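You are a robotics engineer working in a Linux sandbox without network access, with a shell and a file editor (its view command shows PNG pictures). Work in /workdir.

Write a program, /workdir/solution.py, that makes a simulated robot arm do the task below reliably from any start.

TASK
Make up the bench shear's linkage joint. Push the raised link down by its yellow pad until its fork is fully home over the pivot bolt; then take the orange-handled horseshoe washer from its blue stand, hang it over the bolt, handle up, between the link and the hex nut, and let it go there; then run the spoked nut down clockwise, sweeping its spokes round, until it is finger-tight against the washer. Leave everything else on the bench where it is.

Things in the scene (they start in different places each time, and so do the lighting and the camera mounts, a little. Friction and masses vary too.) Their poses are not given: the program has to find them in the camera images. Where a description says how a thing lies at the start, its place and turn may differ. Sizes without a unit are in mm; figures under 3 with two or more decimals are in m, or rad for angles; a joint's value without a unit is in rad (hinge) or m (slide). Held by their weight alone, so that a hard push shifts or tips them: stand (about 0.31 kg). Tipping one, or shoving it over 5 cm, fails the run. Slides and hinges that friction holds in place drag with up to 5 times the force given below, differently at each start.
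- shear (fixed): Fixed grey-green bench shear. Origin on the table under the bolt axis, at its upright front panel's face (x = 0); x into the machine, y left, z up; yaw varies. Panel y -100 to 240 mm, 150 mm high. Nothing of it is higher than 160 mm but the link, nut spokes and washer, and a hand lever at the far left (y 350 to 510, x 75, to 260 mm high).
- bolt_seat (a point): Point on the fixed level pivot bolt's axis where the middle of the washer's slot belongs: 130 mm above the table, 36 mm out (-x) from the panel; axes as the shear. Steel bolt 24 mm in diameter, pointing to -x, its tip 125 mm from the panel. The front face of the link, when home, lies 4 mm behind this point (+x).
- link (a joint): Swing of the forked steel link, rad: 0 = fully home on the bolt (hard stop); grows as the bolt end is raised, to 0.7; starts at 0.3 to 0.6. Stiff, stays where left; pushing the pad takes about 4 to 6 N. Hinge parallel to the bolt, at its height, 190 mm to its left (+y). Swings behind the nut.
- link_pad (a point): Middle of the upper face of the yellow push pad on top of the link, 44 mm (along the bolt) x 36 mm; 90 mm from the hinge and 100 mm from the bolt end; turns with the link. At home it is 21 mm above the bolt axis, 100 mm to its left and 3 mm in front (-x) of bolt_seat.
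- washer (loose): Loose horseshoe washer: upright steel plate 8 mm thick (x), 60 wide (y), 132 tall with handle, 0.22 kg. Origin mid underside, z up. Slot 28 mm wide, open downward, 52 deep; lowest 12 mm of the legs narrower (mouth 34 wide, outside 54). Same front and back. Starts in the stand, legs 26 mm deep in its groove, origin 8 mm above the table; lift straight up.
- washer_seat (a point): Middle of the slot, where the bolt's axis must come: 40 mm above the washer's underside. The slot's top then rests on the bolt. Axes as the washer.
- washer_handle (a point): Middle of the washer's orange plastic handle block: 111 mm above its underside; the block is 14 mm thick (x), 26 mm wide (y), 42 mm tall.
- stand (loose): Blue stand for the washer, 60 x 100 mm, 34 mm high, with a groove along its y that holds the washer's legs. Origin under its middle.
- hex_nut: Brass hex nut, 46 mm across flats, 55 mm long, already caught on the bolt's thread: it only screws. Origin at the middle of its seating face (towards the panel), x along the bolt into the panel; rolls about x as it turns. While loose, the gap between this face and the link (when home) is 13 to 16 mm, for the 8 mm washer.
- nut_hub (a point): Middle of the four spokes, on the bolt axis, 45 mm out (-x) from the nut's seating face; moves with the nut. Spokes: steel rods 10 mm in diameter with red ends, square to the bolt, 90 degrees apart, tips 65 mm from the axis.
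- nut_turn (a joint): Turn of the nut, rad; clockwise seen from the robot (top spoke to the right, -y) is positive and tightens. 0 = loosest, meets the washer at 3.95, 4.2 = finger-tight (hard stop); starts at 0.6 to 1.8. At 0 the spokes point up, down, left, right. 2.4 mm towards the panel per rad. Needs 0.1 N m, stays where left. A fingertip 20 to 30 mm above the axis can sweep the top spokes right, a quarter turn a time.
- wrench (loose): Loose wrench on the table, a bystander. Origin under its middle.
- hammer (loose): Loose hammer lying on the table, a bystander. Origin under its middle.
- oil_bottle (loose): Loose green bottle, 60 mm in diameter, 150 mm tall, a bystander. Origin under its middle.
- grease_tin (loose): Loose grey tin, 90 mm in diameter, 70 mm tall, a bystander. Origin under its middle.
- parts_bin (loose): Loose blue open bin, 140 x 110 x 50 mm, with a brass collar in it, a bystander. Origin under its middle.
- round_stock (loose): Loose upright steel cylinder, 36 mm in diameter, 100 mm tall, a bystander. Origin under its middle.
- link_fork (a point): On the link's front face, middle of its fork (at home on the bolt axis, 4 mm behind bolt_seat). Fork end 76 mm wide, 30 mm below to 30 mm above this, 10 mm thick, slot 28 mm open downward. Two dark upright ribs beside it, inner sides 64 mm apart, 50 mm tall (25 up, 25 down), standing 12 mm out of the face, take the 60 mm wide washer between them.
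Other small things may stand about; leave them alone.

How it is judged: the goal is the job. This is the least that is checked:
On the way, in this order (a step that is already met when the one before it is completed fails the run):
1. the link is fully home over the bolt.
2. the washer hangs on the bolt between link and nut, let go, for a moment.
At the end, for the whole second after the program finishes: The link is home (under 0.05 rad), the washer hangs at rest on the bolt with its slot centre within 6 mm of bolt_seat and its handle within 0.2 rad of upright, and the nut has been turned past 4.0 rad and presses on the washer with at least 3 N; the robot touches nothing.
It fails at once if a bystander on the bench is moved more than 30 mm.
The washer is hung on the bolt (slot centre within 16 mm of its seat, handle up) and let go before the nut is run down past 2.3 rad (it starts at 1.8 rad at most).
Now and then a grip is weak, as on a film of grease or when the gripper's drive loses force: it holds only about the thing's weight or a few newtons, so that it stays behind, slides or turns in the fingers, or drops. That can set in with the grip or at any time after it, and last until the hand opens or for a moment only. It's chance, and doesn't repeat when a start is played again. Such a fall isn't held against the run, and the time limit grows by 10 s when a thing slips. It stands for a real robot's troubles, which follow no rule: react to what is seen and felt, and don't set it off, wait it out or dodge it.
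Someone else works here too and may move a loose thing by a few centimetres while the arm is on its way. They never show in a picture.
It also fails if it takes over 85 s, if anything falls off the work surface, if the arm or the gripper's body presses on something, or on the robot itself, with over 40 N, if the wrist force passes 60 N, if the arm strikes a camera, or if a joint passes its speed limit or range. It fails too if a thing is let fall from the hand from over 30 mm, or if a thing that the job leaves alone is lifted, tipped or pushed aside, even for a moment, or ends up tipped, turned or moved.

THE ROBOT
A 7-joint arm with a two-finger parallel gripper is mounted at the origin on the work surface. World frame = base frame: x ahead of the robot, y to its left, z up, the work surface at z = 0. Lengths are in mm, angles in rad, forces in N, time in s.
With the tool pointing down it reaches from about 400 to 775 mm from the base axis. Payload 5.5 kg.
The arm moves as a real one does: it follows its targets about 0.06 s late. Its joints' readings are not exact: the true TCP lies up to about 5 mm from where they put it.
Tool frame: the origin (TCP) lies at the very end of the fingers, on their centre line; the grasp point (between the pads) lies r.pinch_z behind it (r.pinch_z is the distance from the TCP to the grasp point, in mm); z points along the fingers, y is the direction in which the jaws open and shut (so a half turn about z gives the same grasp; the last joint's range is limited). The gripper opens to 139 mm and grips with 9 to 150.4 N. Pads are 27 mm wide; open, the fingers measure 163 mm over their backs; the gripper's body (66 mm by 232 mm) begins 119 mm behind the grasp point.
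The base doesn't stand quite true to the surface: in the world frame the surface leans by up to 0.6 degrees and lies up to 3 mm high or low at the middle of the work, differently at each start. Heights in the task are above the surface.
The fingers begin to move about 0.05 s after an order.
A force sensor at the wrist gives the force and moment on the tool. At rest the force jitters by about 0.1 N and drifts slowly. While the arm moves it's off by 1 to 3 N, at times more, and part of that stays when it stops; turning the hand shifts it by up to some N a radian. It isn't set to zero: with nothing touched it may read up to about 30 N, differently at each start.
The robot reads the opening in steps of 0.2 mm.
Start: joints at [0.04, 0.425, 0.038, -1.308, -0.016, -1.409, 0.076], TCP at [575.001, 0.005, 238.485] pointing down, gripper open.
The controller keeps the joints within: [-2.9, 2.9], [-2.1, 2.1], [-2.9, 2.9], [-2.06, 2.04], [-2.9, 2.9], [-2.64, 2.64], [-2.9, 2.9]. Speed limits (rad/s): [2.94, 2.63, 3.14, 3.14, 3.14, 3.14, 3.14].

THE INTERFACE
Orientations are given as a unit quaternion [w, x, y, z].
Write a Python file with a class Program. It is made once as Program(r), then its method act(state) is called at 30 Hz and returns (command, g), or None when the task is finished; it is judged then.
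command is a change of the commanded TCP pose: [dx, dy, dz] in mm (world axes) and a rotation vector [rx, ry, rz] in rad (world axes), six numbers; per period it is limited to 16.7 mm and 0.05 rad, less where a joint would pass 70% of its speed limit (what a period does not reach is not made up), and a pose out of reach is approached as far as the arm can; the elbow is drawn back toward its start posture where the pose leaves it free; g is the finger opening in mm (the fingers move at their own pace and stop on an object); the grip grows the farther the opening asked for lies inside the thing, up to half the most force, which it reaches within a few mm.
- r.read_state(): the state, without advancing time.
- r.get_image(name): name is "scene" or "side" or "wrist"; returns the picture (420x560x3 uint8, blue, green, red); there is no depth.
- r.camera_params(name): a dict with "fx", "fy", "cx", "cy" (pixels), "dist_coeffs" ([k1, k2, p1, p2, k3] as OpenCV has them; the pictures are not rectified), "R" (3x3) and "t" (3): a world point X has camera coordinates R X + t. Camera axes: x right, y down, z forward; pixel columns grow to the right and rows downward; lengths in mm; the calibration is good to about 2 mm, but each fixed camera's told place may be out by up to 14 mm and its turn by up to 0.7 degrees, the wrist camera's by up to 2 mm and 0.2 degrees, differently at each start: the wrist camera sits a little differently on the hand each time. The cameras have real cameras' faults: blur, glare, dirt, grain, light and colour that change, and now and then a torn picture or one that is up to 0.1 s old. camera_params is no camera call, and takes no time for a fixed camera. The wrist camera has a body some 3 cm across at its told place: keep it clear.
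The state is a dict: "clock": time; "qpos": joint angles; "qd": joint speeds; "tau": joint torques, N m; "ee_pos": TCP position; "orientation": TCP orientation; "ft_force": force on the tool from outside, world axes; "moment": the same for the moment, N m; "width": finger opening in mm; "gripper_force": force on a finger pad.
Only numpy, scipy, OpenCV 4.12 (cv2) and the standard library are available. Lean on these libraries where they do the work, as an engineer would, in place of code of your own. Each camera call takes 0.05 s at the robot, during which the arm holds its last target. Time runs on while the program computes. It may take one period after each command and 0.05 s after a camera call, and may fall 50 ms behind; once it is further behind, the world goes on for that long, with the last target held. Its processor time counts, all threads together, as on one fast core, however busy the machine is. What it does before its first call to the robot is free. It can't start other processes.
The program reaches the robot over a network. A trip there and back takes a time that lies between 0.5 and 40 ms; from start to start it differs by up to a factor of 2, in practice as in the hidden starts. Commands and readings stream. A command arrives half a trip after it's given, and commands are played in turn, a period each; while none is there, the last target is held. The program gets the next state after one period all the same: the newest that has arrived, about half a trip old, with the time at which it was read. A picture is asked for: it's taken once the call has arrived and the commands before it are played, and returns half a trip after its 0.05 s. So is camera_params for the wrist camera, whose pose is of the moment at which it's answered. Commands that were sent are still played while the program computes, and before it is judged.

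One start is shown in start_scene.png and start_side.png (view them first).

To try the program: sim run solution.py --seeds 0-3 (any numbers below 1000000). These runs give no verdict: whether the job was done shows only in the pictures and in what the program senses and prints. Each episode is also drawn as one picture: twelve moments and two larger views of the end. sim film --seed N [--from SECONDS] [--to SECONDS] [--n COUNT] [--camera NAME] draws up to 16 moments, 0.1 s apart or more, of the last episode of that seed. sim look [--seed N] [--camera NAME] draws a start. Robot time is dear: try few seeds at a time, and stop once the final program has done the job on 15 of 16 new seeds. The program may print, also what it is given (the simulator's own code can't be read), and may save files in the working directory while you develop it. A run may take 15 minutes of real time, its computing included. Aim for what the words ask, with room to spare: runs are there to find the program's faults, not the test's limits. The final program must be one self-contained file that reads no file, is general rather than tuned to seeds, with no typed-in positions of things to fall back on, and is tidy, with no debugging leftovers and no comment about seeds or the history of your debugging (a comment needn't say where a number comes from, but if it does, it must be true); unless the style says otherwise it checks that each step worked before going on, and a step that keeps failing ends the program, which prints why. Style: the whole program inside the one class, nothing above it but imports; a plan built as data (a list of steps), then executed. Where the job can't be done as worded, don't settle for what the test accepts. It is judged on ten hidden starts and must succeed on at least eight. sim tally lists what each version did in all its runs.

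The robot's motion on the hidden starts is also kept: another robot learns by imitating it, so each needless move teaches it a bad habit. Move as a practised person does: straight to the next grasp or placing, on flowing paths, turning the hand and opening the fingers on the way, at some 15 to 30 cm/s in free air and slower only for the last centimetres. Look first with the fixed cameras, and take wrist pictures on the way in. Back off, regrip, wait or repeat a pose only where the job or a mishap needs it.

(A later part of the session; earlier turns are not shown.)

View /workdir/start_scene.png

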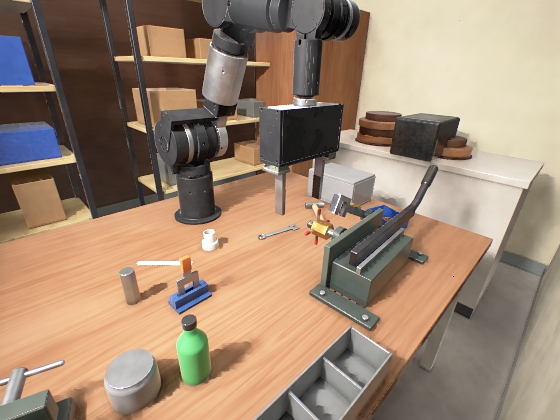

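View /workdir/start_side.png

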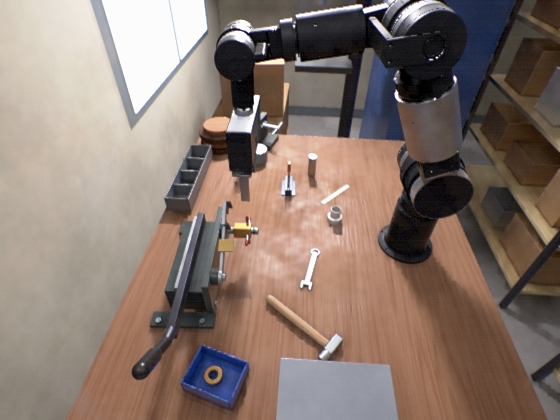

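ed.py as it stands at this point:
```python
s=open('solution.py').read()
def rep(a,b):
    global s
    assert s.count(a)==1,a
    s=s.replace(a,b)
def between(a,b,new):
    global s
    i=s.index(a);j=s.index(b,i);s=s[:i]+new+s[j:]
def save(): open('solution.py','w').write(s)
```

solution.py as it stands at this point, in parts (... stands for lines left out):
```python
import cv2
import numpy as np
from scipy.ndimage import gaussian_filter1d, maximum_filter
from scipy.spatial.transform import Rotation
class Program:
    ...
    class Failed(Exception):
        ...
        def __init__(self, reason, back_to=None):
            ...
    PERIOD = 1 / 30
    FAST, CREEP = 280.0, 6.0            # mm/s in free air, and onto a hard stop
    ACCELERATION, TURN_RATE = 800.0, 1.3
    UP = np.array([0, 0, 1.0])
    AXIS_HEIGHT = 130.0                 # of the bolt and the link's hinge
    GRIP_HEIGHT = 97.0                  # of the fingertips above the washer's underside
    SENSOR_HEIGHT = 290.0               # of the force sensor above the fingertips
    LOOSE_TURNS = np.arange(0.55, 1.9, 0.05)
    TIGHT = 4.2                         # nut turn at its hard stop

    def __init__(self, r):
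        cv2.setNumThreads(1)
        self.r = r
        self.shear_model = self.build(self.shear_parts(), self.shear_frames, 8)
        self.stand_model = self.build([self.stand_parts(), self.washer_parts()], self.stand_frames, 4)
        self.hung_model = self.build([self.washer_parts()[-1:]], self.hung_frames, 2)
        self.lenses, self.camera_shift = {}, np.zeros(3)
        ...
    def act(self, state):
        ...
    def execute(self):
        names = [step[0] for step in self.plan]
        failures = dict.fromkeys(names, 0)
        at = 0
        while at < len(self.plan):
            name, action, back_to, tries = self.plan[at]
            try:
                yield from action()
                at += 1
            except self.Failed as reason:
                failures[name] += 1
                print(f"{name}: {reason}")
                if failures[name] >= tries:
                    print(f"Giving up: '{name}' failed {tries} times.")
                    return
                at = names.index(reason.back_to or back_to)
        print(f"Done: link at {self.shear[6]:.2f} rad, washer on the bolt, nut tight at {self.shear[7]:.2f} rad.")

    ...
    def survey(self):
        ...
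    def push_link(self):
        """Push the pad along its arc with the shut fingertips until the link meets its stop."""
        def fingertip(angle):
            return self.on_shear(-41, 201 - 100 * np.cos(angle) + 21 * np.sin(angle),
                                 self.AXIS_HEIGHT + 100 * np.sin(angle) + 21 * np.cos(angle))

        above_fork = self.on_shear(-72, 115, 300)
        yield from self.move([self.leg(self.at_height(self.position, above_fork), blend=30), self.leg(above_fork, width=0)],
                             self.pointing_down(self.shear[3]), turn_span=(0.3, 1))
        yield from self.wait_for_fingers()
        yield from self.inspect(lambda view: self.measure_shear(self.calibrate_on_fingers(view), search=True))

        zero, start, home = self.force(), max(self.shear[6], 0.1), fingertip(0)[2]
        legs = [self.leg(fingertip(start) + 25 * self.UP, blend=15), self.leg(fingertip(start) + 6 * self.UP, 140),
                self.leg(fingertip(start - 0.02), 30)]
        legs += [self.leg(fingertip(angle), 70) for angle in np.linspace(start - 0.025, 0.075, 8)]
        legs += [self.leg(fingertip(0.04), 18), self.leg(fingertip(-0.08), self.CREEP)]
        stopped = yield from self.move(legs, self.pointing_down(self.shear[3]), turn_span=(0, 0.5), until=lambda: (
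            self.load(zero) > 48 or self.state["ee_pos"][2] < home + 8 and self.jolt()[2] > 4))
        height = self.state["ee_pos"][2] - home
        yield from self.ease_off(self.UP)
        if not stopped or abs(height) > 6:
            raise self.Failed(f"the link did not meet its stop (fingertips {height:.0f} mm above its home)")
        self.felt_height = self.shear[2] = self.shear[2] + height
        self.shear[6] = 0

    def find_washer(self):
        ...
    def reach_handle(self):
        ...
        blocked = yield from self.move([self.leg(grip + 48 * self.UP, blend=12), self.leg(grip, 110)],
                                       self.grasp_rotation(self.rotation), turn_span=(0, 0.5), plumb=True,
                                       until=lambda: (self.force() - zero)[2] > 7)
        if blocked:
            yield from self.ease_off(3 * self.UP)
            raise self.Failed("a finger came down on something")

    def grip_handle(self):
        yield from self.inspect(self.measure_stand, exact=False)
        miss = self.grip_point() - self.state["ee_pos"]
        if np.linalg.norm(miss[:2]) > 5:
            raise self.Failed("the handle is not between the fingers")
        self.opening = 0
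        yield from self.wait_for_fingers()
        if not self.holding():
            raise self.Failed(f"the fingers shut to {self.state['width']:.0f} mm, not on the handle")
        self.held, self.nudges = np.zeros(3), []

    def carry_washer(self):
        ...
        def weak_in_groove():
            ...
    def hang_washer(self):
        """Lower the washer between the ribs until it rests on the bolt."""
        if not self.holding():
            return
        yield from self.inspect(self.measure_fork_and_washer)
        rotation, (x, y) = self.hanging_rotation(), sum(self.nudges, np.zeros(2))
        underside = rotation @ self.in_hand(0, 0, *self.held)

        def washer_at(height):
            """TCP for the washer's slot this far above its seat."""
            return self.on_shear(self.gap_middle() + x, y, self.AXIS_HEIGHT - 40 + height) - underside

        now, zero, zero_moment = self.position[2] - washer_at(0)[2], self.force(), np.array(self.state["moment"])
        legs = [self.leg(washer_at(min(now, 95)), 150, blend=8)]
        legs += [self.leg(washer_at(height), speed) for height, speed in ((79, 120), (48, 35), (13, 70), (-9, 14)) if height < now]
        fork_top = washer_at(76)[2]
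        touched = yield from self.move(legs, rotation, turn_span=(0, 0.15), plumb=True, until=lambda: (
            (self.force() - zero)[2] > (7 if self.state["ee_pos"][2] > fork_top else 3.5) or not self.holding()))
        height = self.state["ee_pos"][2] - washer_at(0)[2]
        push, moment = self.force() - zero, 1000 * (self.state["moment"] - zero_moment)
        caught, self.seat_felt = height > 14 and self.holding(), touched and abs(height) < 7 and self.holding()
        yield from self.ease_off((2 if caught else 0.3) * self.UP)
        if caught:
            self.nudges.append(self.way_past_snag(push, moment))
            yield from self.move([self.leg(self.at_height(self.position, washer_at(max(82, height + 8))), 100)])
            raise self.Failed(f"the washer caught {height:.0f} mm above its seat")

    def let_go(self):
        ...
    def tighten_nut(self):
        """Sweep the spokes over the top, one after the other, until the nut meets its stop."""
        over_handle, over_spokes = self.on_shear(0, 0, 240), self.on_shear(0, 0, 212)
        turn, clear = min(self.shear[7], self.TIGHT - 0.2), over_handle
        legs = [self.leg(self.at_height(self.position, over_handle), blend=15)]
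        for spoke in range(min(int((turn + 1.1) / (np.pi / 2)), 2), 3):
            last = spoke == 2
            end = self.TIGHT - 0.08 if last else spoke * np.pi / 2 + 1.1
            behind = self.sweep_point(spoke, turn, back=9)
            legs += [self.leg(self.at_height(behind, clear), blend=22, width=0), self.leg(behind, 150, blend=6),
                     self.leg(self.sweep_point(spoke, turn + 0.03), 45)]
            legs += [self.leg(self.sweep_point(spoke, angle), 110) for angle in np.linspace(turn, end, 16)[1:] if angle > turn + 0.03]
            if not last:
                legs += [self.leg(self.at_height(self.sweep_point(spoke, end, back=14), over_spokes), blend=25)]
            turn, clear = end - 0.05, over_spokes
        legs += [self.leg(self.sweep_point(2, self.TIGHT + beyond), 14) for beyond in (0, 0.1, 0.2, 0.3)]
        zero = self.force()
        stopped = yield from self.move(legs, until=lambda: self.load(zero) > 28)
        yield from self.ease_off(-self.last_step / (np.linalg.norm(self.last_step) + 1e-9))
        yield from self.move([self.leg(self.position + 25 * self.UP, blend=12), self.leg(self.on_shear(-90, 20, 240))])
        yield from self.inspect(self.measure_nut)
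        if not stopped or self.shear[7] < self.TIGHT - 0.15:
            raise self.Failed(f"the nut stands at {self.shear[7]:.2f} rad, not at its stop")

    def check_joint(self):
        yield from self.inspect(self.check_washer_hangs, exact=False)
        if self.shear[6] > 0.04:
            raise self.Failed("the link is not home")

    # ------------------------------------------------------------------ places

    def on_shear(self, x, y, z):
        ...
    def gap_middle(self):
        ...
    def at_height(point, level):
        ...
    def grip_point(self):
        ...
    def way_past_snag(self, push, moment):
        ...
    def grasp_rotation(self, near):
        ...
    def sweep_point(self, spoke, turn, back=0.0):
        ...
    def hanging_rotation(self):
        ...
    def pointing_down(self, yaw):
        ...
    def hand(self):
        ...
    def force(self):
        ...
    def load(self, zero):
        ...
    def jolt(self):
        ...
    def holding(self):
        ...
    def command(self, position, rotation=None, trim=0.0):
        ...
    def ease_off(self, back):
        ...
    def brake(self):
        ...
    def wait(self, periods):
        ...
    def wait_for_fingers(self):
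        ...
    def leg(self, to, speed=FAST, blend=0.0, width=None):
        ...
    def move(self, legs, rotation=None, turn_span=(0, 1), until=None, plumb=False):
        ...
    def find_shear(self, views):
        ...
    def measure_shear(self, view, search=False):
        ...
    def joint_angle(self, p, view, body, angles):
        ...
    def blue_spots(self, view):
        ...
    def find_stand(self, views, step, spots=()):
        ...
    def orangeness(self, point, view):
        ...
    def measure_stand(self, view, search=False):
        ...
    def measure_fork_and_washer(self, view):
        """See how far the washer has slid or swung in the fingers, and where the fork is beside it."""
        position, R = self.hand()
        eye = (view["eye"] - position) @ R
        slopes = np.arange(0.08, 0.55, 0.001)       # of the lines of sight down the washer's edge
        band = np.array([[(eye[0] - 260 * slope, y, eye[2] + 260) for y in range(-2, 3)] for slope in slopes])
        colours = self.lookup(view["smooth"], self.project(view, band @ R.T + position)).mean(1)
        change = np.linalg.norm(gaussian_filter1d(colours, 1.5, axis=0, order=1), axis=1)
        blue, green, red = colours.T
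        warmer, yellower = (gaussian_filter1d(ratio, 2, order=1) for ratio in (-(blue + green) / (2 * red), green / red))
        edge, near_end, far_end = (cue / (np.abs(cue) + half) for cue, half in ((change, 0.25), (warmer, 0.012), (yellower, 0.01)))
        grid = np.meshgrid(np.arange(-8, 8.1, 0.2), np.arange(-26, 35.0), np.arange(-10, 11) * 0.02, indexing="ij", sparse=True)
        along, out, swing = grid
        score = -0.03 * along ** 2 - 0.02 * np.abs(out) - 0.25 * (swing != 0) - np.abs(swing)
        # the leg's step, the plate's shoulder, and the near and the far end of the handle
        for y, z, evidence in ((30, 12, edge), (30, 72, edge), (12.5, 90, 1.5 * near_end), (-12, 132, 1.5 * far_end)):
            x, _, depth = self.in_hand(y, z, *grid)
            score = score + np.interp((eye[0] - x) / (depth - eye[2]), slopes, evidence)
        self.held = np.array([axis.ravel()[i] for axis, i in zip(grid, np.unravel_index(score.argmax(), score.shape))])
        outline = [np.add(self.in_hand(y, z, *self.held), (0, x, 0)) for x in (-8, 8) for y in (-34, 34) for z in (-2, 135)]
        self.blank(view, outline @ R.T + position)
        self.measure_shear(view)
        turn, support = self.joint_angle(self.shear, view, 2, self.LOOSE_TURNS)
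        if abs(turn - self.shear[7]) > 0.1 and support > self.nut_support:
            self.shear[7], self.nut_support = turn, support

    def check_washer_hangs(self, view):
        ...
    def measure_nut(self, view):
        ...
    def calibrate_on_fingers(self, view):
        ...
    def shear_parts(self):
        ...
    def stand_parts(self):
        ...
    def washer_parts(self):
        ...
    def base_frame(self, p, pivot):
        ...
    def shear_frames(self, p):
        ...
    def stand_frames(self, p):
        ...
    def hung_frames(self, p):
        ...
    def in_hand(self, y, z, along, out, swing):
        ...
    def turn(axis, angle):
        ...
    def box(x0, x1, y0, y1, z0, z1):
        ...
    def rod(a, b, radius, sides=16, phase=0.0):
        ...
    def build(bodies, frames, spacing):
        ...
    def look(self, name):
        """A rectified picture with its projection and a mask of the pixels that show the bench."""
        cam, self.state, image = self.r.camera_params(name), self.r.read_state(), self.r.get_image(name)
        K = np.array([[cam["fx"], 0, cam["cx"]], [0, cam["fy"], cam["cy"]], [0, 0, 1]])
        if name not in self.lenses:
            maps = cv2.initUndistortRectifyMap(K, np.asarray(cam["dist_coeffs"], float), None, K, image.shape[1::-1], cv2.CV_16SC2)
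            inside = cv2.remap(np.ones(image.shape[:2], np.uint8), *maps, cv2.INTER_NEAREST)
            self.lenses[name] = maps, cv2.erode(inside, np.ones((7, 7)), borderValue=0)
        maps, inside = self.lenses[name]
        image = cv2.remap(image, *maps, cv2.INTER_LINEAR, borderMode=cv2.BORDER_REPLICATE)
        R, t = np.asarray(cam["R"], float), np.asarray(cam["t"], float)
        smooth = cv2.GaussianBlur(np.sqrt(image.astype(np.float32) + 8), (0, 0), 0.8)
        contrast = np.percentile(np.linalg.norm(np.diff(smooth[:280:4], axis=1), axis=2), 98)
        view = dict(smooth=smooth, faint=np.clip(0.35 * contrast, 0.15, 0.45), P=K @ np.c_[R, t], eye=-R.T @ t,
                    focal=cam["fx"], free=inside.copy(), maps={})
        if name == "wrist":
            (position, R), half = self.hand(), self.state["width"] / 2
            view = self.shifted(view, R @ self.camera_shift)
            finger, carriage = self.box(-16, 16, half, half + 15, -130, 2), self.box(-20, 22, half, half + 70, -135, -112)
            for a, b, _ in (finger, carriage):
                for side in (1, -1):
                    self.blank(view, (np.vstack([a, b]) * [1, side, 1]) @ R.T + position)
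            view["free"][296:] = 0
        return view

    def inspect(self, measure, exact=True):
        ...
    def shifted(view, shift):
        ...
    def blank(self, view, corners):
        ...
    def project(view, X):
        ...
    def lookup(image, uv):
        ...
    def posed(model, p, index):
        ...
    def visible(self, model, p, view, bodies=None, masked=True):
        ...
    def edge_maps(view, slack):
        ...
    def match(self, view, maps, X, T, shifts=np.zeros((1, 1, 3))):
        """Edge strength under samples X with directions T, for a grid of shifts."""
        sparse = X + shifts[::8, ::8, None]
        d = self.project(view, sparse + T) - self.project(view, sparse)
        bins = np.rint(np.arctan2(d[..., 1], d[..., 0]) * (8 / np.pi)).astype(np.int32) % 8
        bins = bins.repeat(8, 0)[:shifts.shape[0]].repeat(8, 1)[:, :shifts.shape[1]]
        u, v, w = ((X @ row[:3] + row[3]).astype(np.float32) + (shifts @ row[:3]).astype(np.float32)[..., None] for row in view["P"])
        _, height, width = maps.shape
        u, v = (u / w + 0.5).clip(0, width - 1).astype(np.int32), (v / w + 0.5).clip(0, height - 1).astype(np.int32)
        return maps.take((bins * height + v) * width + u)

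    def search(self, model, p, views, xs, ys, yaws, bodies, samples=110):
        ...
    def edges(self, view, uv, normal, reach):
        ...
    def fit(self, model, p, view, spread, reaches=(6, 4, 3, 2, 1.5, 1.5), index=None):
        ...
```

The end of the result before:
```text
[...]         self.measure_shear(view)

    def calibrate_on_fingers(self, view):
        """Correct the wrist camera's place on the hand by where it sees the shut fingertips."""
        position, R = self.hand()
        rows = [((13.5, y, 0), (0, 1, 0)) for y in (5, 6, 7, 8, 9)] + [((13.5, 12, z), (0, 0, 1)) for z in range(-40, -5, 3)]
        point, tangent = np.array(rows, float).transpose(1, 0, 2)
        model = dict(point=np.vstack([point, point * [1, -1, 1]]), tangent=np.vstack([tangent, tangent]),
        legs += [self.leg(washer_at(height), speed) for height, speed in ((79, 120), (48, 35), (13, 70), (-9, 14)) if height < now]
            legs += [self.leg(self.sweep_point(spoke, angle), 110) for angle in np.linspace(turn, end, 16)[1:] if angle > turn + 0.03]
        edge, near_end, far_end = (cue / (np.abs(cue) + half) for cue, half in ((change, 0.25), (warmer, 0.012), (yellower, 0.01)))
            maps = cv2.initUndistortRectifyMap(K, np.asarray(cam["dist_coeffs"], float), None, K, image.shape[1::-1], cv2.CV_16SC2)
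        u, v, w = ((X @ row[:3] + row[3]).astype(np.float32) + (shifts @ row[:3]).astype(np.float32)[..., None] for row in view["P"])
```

```bash
cd /workdir; python3 - <<'E'
from ed import *
rep("""        legs += [self.leg(washer_at(height), speed) for height, speed in ((79, 120), (48, 35), (13, 70), (-9, 14)) if height < now]
""","""        stages = (79, 120), (48, 35), (13, 70), (-9, 14)        # slow into the ribs, and onto the bolt
        legs += [self.leg(washer_at(height), speed) for height, speed in stages if height < now]
""")
rep("""            legs += [self.leg(self.sweep_point(spoke, angle), 110) for angle in np.linspace(turn, end, 16)[1:] if angle > turn + 0.03]
""","""            arc = np.linspace(turn, end, 16)
            legs += [self.leg(self.sweep_point(spoke, angle), 110) for angle in arc[arc > turn + 0.03]]
""")
rep("""        edge, near_end, far_end = (cue / (np.abs(cue) + half) for cue, half in ((change, 0.25), (warmer, 0.012), (yellower, 0.01)))
""","""        edge = change / (change + 0.25)
        near_end, far_end = warmer / (np.abs(warmer) + 0.012), yellower / (np.abs(yellower) + 0.01)
""")
rep("""            maps = cv2.initUndistortRectifyMap(K, np.asarray(cam["dist_coeffs"], float), None, K, image.shape[1::-1], cv2.CV_16SC2)
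""","""            distortion = np.asarray(cam["dist_coeffs"], float)
            maps = cv2.initUndistortRectifyMap(K, distortion, None, K, image.shape[1::-1], cv2.CV_16SC2)
""")
rep("""(shifts @ row[:3]).astype(np.float32)[..., None] for row in view["P"])""","""(shifts @ row[:3]).astype(np.float32)[..., None]
                   for row in view["P"])""")
rep("""        caught, self.seat_felt = height > 14 and self.holding(), touched and abs(height) < 7 and self.holding()
""","""        caught = height > 14 and self.holding()
        self.seat_felt = touched and abs(height) < 7 and self.holding()
""")
rep("    LOOSE_TURNS = np.arange(0.55, 1.9, 0.05)\n","")
rep("# nut turn at its hard stop\n","# nut turn at its hard stop\n    LOOSE_TURNS = np.arange(0.55, 1.9, 0.05)\n")
rep("    def grip_handle(self):\n",'    def grip_handle(self):\n        """See that the handle is still between the fingers, and shut them on it."""\n')
rep("    def check_joint(self):\n",'    def check_joint(self):\n        """See that the washer and the link are still in place."""\n')
rep("        def fingertip(angle):\n",'        def fingertip(angle):\n            """TCP that puts the fingertips\' leading edge on the pad at this angle of the link."""\n')
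rep("link at {self.shear[6]:.2f} rad","link at {abs(self.shear[6]):.2f} rad")
save()
E
grep -n -i -e note -e seed -e pickle -e 'open(' solution.py; python3 -m pyflakes solution.py 2>/dev/null; sim run solution.py --seeds 100-107
```

```text
seed 100: ran (23.71 s, 0.12 s of it while the program computed)
  peaks (forces smoothed over 0.04 s; joint_speed as a share of its limit): {'wrist_N': 29.95, 'joint_speed': 0.52}
  printed:
    Done: link at 0.00 rad, washer on the bolt, nut tight at 4.24 rad.
seed 101: ran (22.63 s, 0.36 s of it while the program computed)
  peaks (forces smoothed over 0.04 s; joint_speed as a share of its limit): {'wrist_N': 31.55, 'joint_speed': 0.21}
  printed:
    Done: link at 0.00 rad, washer on the bolt, nut tight at 4.16 rad.
seed 102: ran (23.55 s, 0.07 s of it while the program computed)
  peaks (forces smoothed over 0.04 s; joint_speed as a share of its limit): {'wrist_N': 31.05, 'joint_speed': 0.27}
  printed:
    Done: link at 0.00 rad, washer on the bolt, nut tight at 4.22 rad.
seed 103: ran (23.83 s, 0.23 s of it while the program computed)
  peaks (forces smoothed over 0.04 s; joint_speed as a share of its limit): {'wrist_N': 30.23, 'joint_speed': 0.21}
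  printed:
    Done: link at 0.00 rad, washer on the bolt, nut tight at 4.13 rad.
seed 104: ran (24.72 s, 0.21 s of it while the program computed)
  peaks (forces smoothed over 0.04 s; joint_speed as a share of its limit): {'wrist_N': 30.56, 'joint_speed': 0.21}
  printed:
    Done: link at 0.00 rad, washer on the bolt, nut tight at 4.16 rad.
seed 105: ran (24.48 s, 0.23 s of it while the program computed)
  peaks (forces smoothed over 0.04 s; joint_speed as a share of its limit): {'wrist_N': 29.64, 'joint_speed': 0.21}
  printed:
    Done: link at 0.00 rad, washer on the bolt, nut tight at 4.16 rad.
seed 106: ran (22.38 s, 0.2 s of it while the program computed)
  peaks (forces smoothed over 0.04 s; joint_speed as a share of its limit): {'wrist_N': 32.33, 'joint_speed': 0.22}
  printed:
    Done: link at 0.00 rad, washer on the bolt, nut tight at 4.20 rad.
seed 107: ran (24.49 s, 0.28 s of it while the program computed)
  peaks (forces smoothed over 0.04 s; joint_speed as a share of its limit): {'wrist_N': 31.04, 'joint_speed': 0.26}
  printed:
    Done: link at 0.00 rad, washer on the bolt, nut tight at 4.15 rad.
seed 100 drawn, picture: /workdir/pics/film_50_100.png
seed 101 drawn, picture: /workdir/pics/film_50_101.png
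seed 102 drawn, picture: /workdir/pics/film_50_102.png
seed 103 drawn, picture: /workdir/pics/film_50_103.png
seed 104 drawn, picture: /workdir/pics/film_50_104.png
seed 105 drawn, picture: /workdir/pics/film_50_105.png
seed 106 drawn, picture: /workdir/pics/film_50_106.png
seed 107 drawn, picture: /workdir/pics/film_50_107.png
8 run
```

```bash
cd /workdir; sim run solution.py --seeds 108-115 | grep -v drawn; python3 - <<'E'
import cv2,glob,numpy as np
F=[sorted(glob.glob('pics/film_*_%d.png'%k))[-1] for k in range(100,116)]
I=[cv2.imread(f) for f in F]
W=[cv2.resize(i[775:1005,150:420],None,fx=1.8,fy=1.8) for i in I];S=[cv2.resize(i[675:,600:],(486,365)) for i in I]
cv2.imwrite('pics/a.png',np.vstack([np.hstack(W[i:i+4]) for i in range(0,16,4)]))
cv2.imwrite('pics/b.png',np.vstack([np.hstack([np.hstack([j[:225,:300],j[450:675,900:]]) for j in I[i:i+3]]+[np.zeros((225,600*(3-len(I[i:i+3])),3),np.uint8)]) for i in range(0,16,3)]))
E
```

View /workdir/pics/a.png

View /workdir/pics/b.png

```text
seed 108: ran (24.31 s, 0.31 s of it while the program computed)
  peaks (forces smoothed over 0.04 s; joint_speed as a share of its limit): {'wrist_N': 30.88, 'joint_speed': 0.22}
  printed:
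    Done: link at 0.00 rad, washer on the bolt, nut tight at 4.18 rad.
seed 109: ran (22.83 s, 0.23 s of it while the program computed)
  peaks (forces smoothed over 0.04 s; joint_speed as a share of its limit): {'wrist_N': 30.03, 'joint_speed': 0.39}
  printed:
    Done: link at 0.00 rad, washer on the bolt, nut tight at 4.21 rad.
seed 110: ran (22.79 s, 0.22 s of it while the program computed)
  peaks (forces smoothed over 0.04 s; joint_speed as a share of its limit): {'wrist_N': 31.43, 'joint_speed': 0.25}
  printed:
    Done: link at 0.00 rad, washer on the bolt, nut tight at 4.15 rad.
seed 111: ran (24.57 s, 0.14 s of it while the program computed)
  peaks (forces smoothed over 0.04 s; joint_speed as a share of its limit): {'wrist_N': 30.68, 'joint_speed': 0.26}
  printed:
    Done: link at 0.00 rad, washer on the bolt, nut tight at 4.16 rad.
seed 112: ran (23.83 s, 0.18 s of it while the program computed)
  peaks (forces smoothed over 0.04 s; joint_speed as a share of its limit): {'wrist_N': 30.25, 'joint_speed': 0.21}
  printed:
    Done: link at 0.00 rad, washer on the bolt, nut tight at 4.24 rad.
seed 113: ran (24.62 s, 0.18 s of it while the program computed)
  peaks (forces smoothed over 0.04 s; joint_speed as a share of its limit): {'wrist_N': 29.04, 'joint_speed': 0.21}
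  printed:
    Done: link at 0.00 rad, washer on the bolt, nut tight at 4.24 rad.
seed 114: ran (22.75 s, 0.14 s of it while the program computed)
  peaks (forces smoothed over 0.04 s; joint_speed as a share of its limit): {'wrist_N': 30.75, 'joint_speed': 0.27}
  printed:
    Done: link at 0.00 rad, washer on the bolt, nut tight at 4.15 rad.
seed 115: ran (22.98 s, 0.15 s of it while the program computed)
  peaks (forces smoothed over 0.04 s; joint_speed as a share of its limit): {'wrist_N': 30.9, 'joint_speed': 0.24}
  printed:
    Done: link at 0.00 rad, washer on the bolt, nut tight at 4.16 rad.
8 run
```

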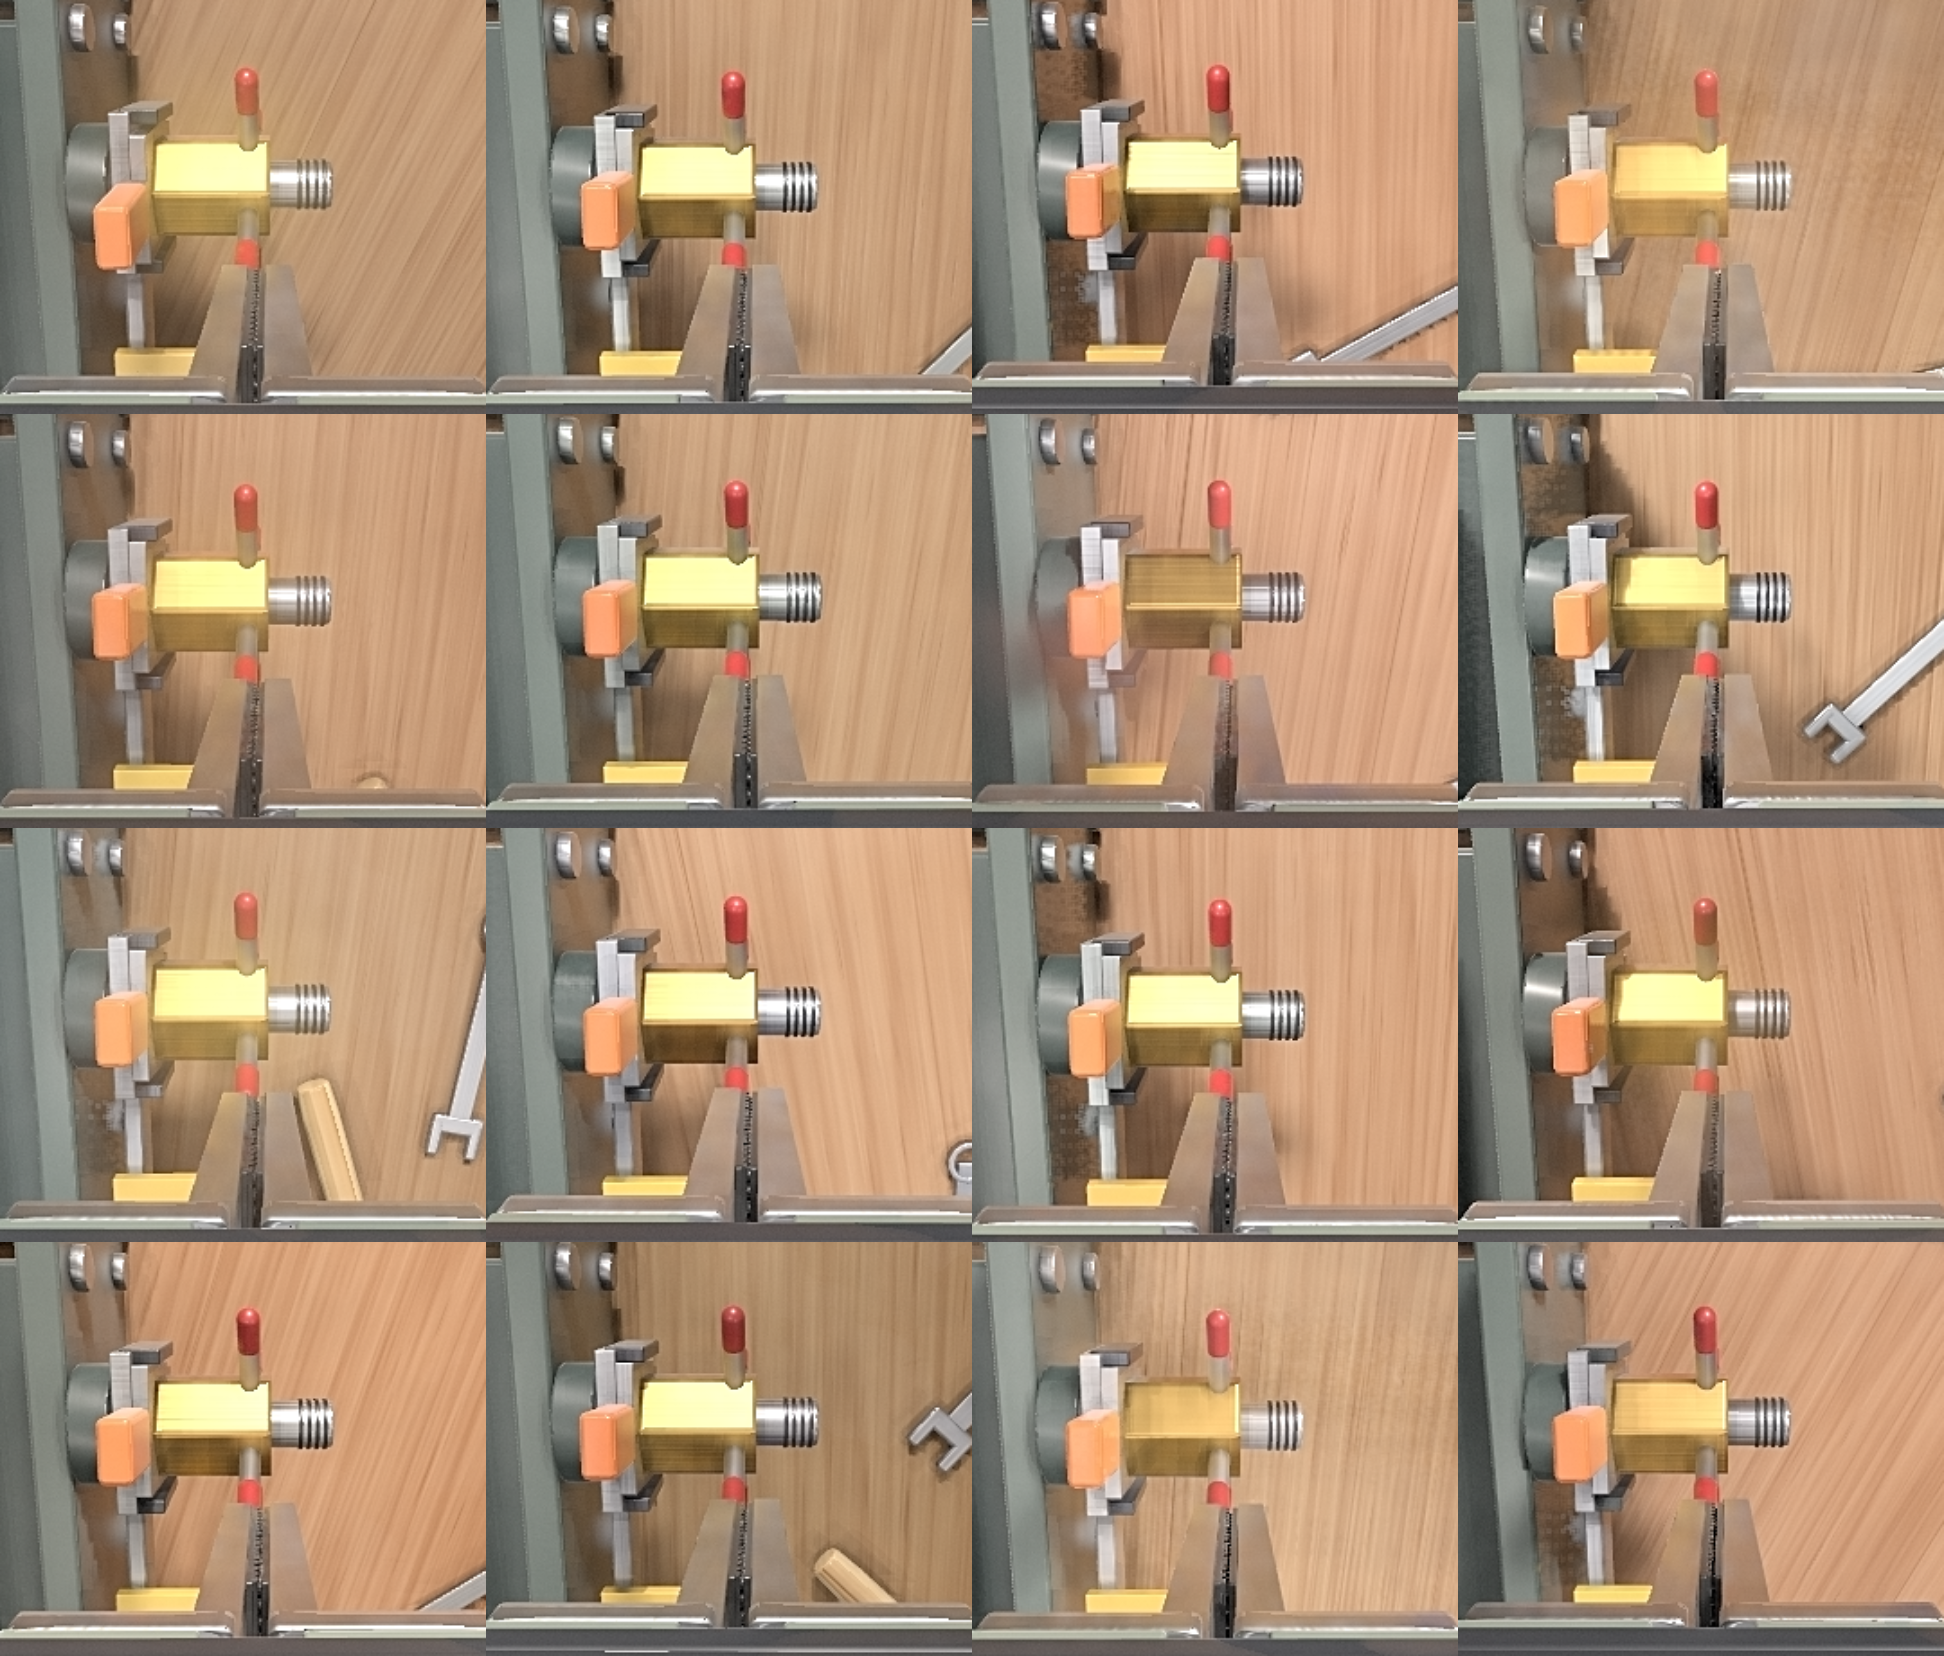

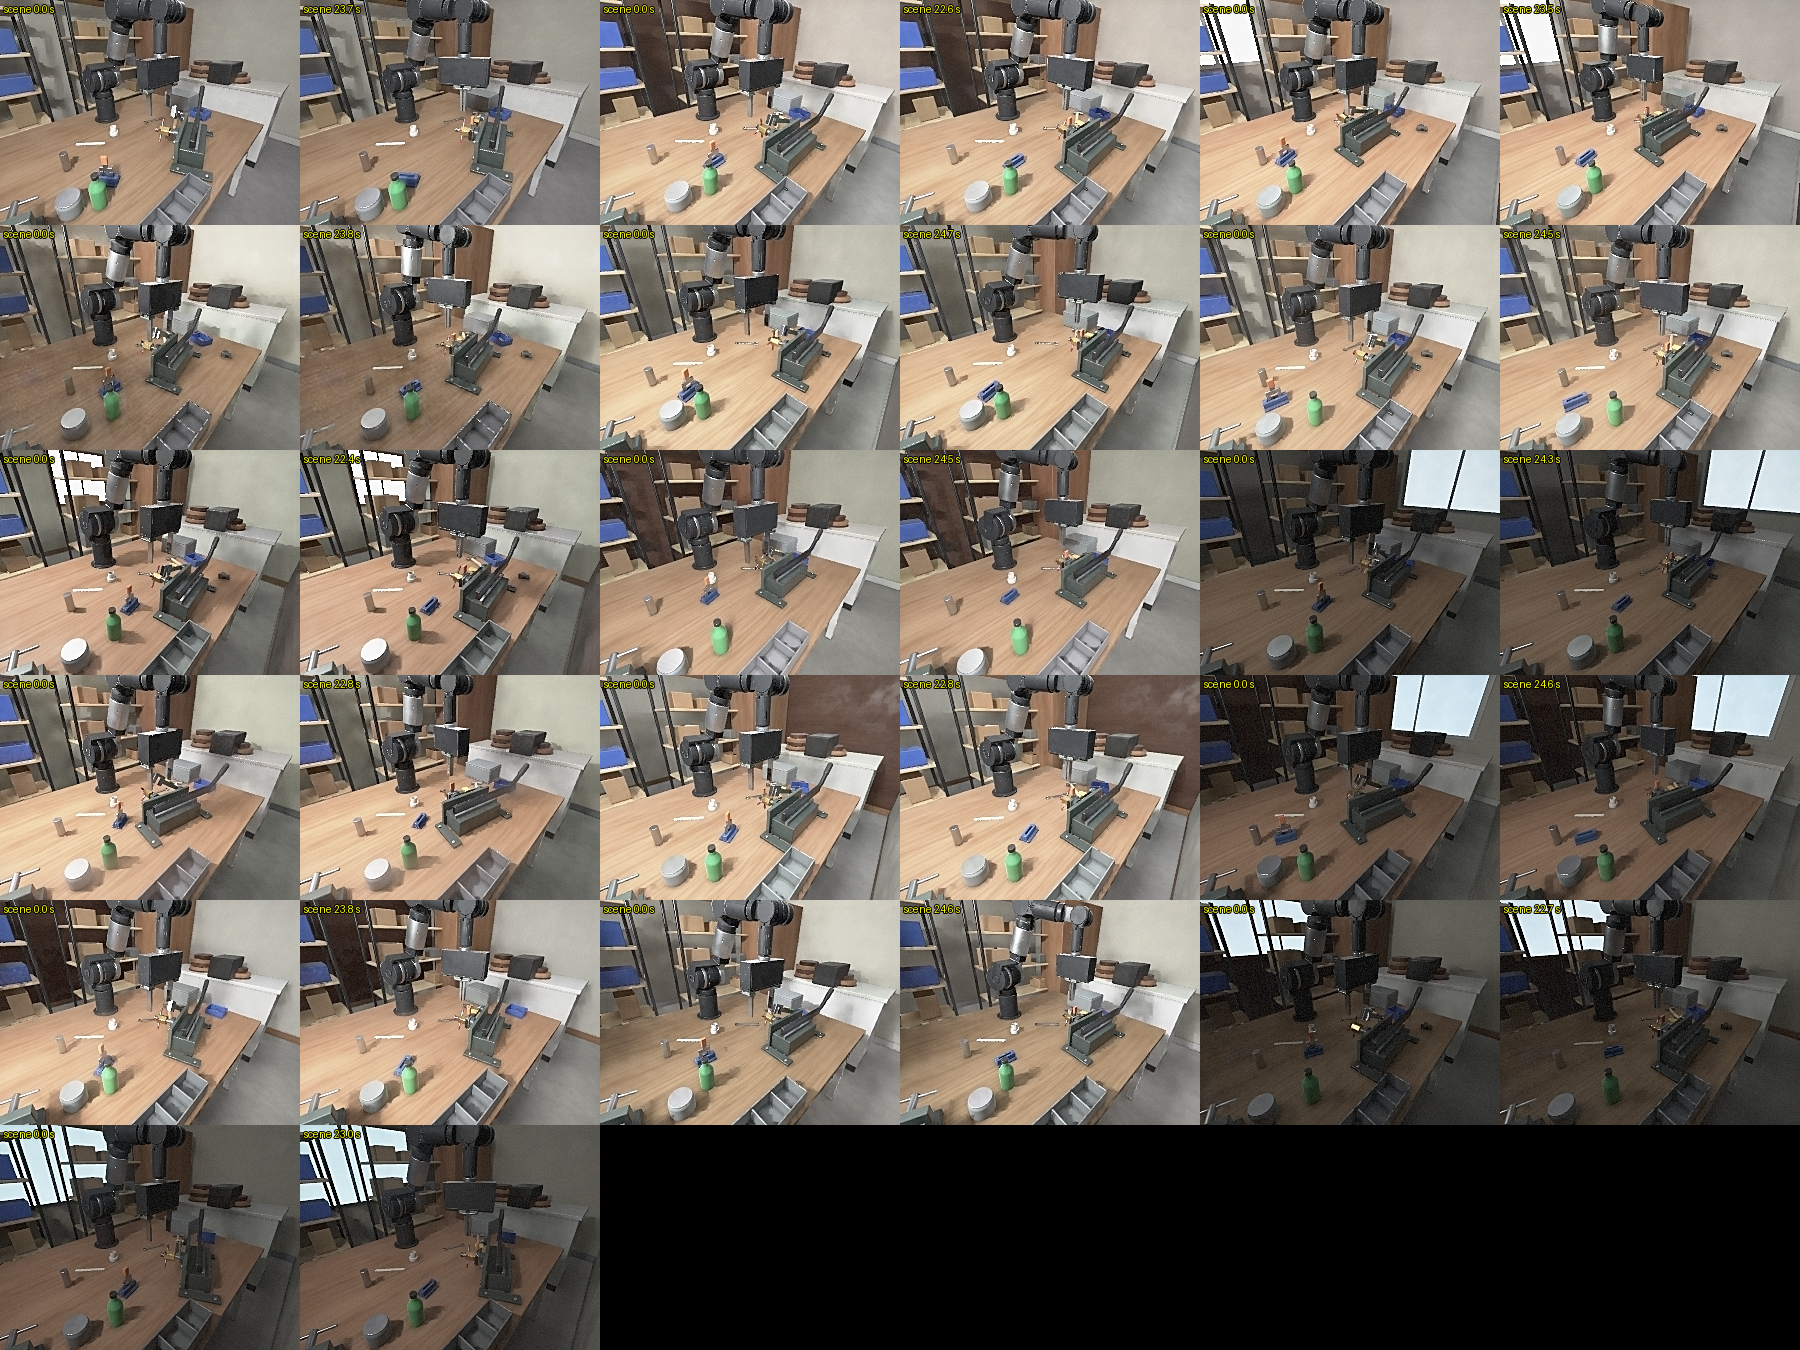

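```bash
cd /workdir; sim tally | tail -30; python3 - <<'E'
import pickle,glob,numpy as np
o=[]
for f in glob.glob('d/run*.pkl'):
    L=pickle.load(open(f,'rb'));T=np.array(L['tr']);t=[n[0] for n in L['notes'] if n[1]=='link'][0]
    o.append(np.median(T[(T[:,0]>t-.5)&(T[:,0]<t-.2),9])-T[0,9])
print(len(o),np.round(sorted(o),1))
E
rm -f inj_*.py dev.py
```

```text
versions 1-3: 11 runs
version 4, dev.py: 1 runs, on seeds 7; peak wrist force 28 N, highest fall 0 mm, largest shift of a thing to be left alone 1 mm
version 5, dev.py: 6 runs, on seeds 0-5; peak wrist force 28 N, highest fall 0 mm, largest shift of a thing to be left alone 0 mm
version 6, dev.py: 6 runs, on seeds 5,8-12; peak wrist force 32 N, highest fall 0 mm, largest shift of a thing to be left alone 0 mm
version 7, dev.py: 6 runs, on seeds 13-18; peak wrist force 32 N, highest fall 0 mm, largest shift of a thing to be left alone 0 mm
version 8, inj_slide.py: 1 runs, on seeds 19; peak wrist force 29 N, highest fall 0 mm, largest shift of a thing to be left alone 1 mm
version 9, inj_gap.py: 1 runs, on seeds 20; peak wrist force 31 N, highest fall 0 mm, largest shift of a thing to be left alone 1 mm
version 10, inj_nut.py: 1 runs, on seeds 21; peak wrist force 29 N, highest fall 0 mm, largest shift of a thing to be left alone 0 mm
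version 11, inj_droplow.py: 1 runs, on seeds 22; peak wrist force 30 N, highest fall 15 mm, largest shift of a thing to be left alone 0 mm
version 12, inj_dropmid.py: 1 runs, on seeds 23; peak wrist force 15 N, highest fall 0 mm, largest shift of a thing to be left alone 0 mm
version 13, inj_dropmid.py: 1 runs, on seeds 23; peak wrist force 15 N, highest fall 107 mm, largest shift of a thing to be left alone 3 mm
version 14, dev.py: 6 runs, on seeds 23-28; peak wrist force 32 N, highest fall 0 mm, largest shift of a thing to be left alone 2 mm
version 15, solution.py as it stands: 16 runs, on seeds 100-115; peak wrist force 32 N, highest fall 0 mm, largest shift of a thing to be left alone 1 mm
28 [4.3 5.4 5.6 5.6 5.6 5.7 5.7 5.7 5.7 5.7 5.7 5.8 5.8 5.8 5.8 5.9 5.9 5.9
 5.9 5.9 6.1 6.1 6.1 6.2 6.3 6.4 6.6 6.9]
```

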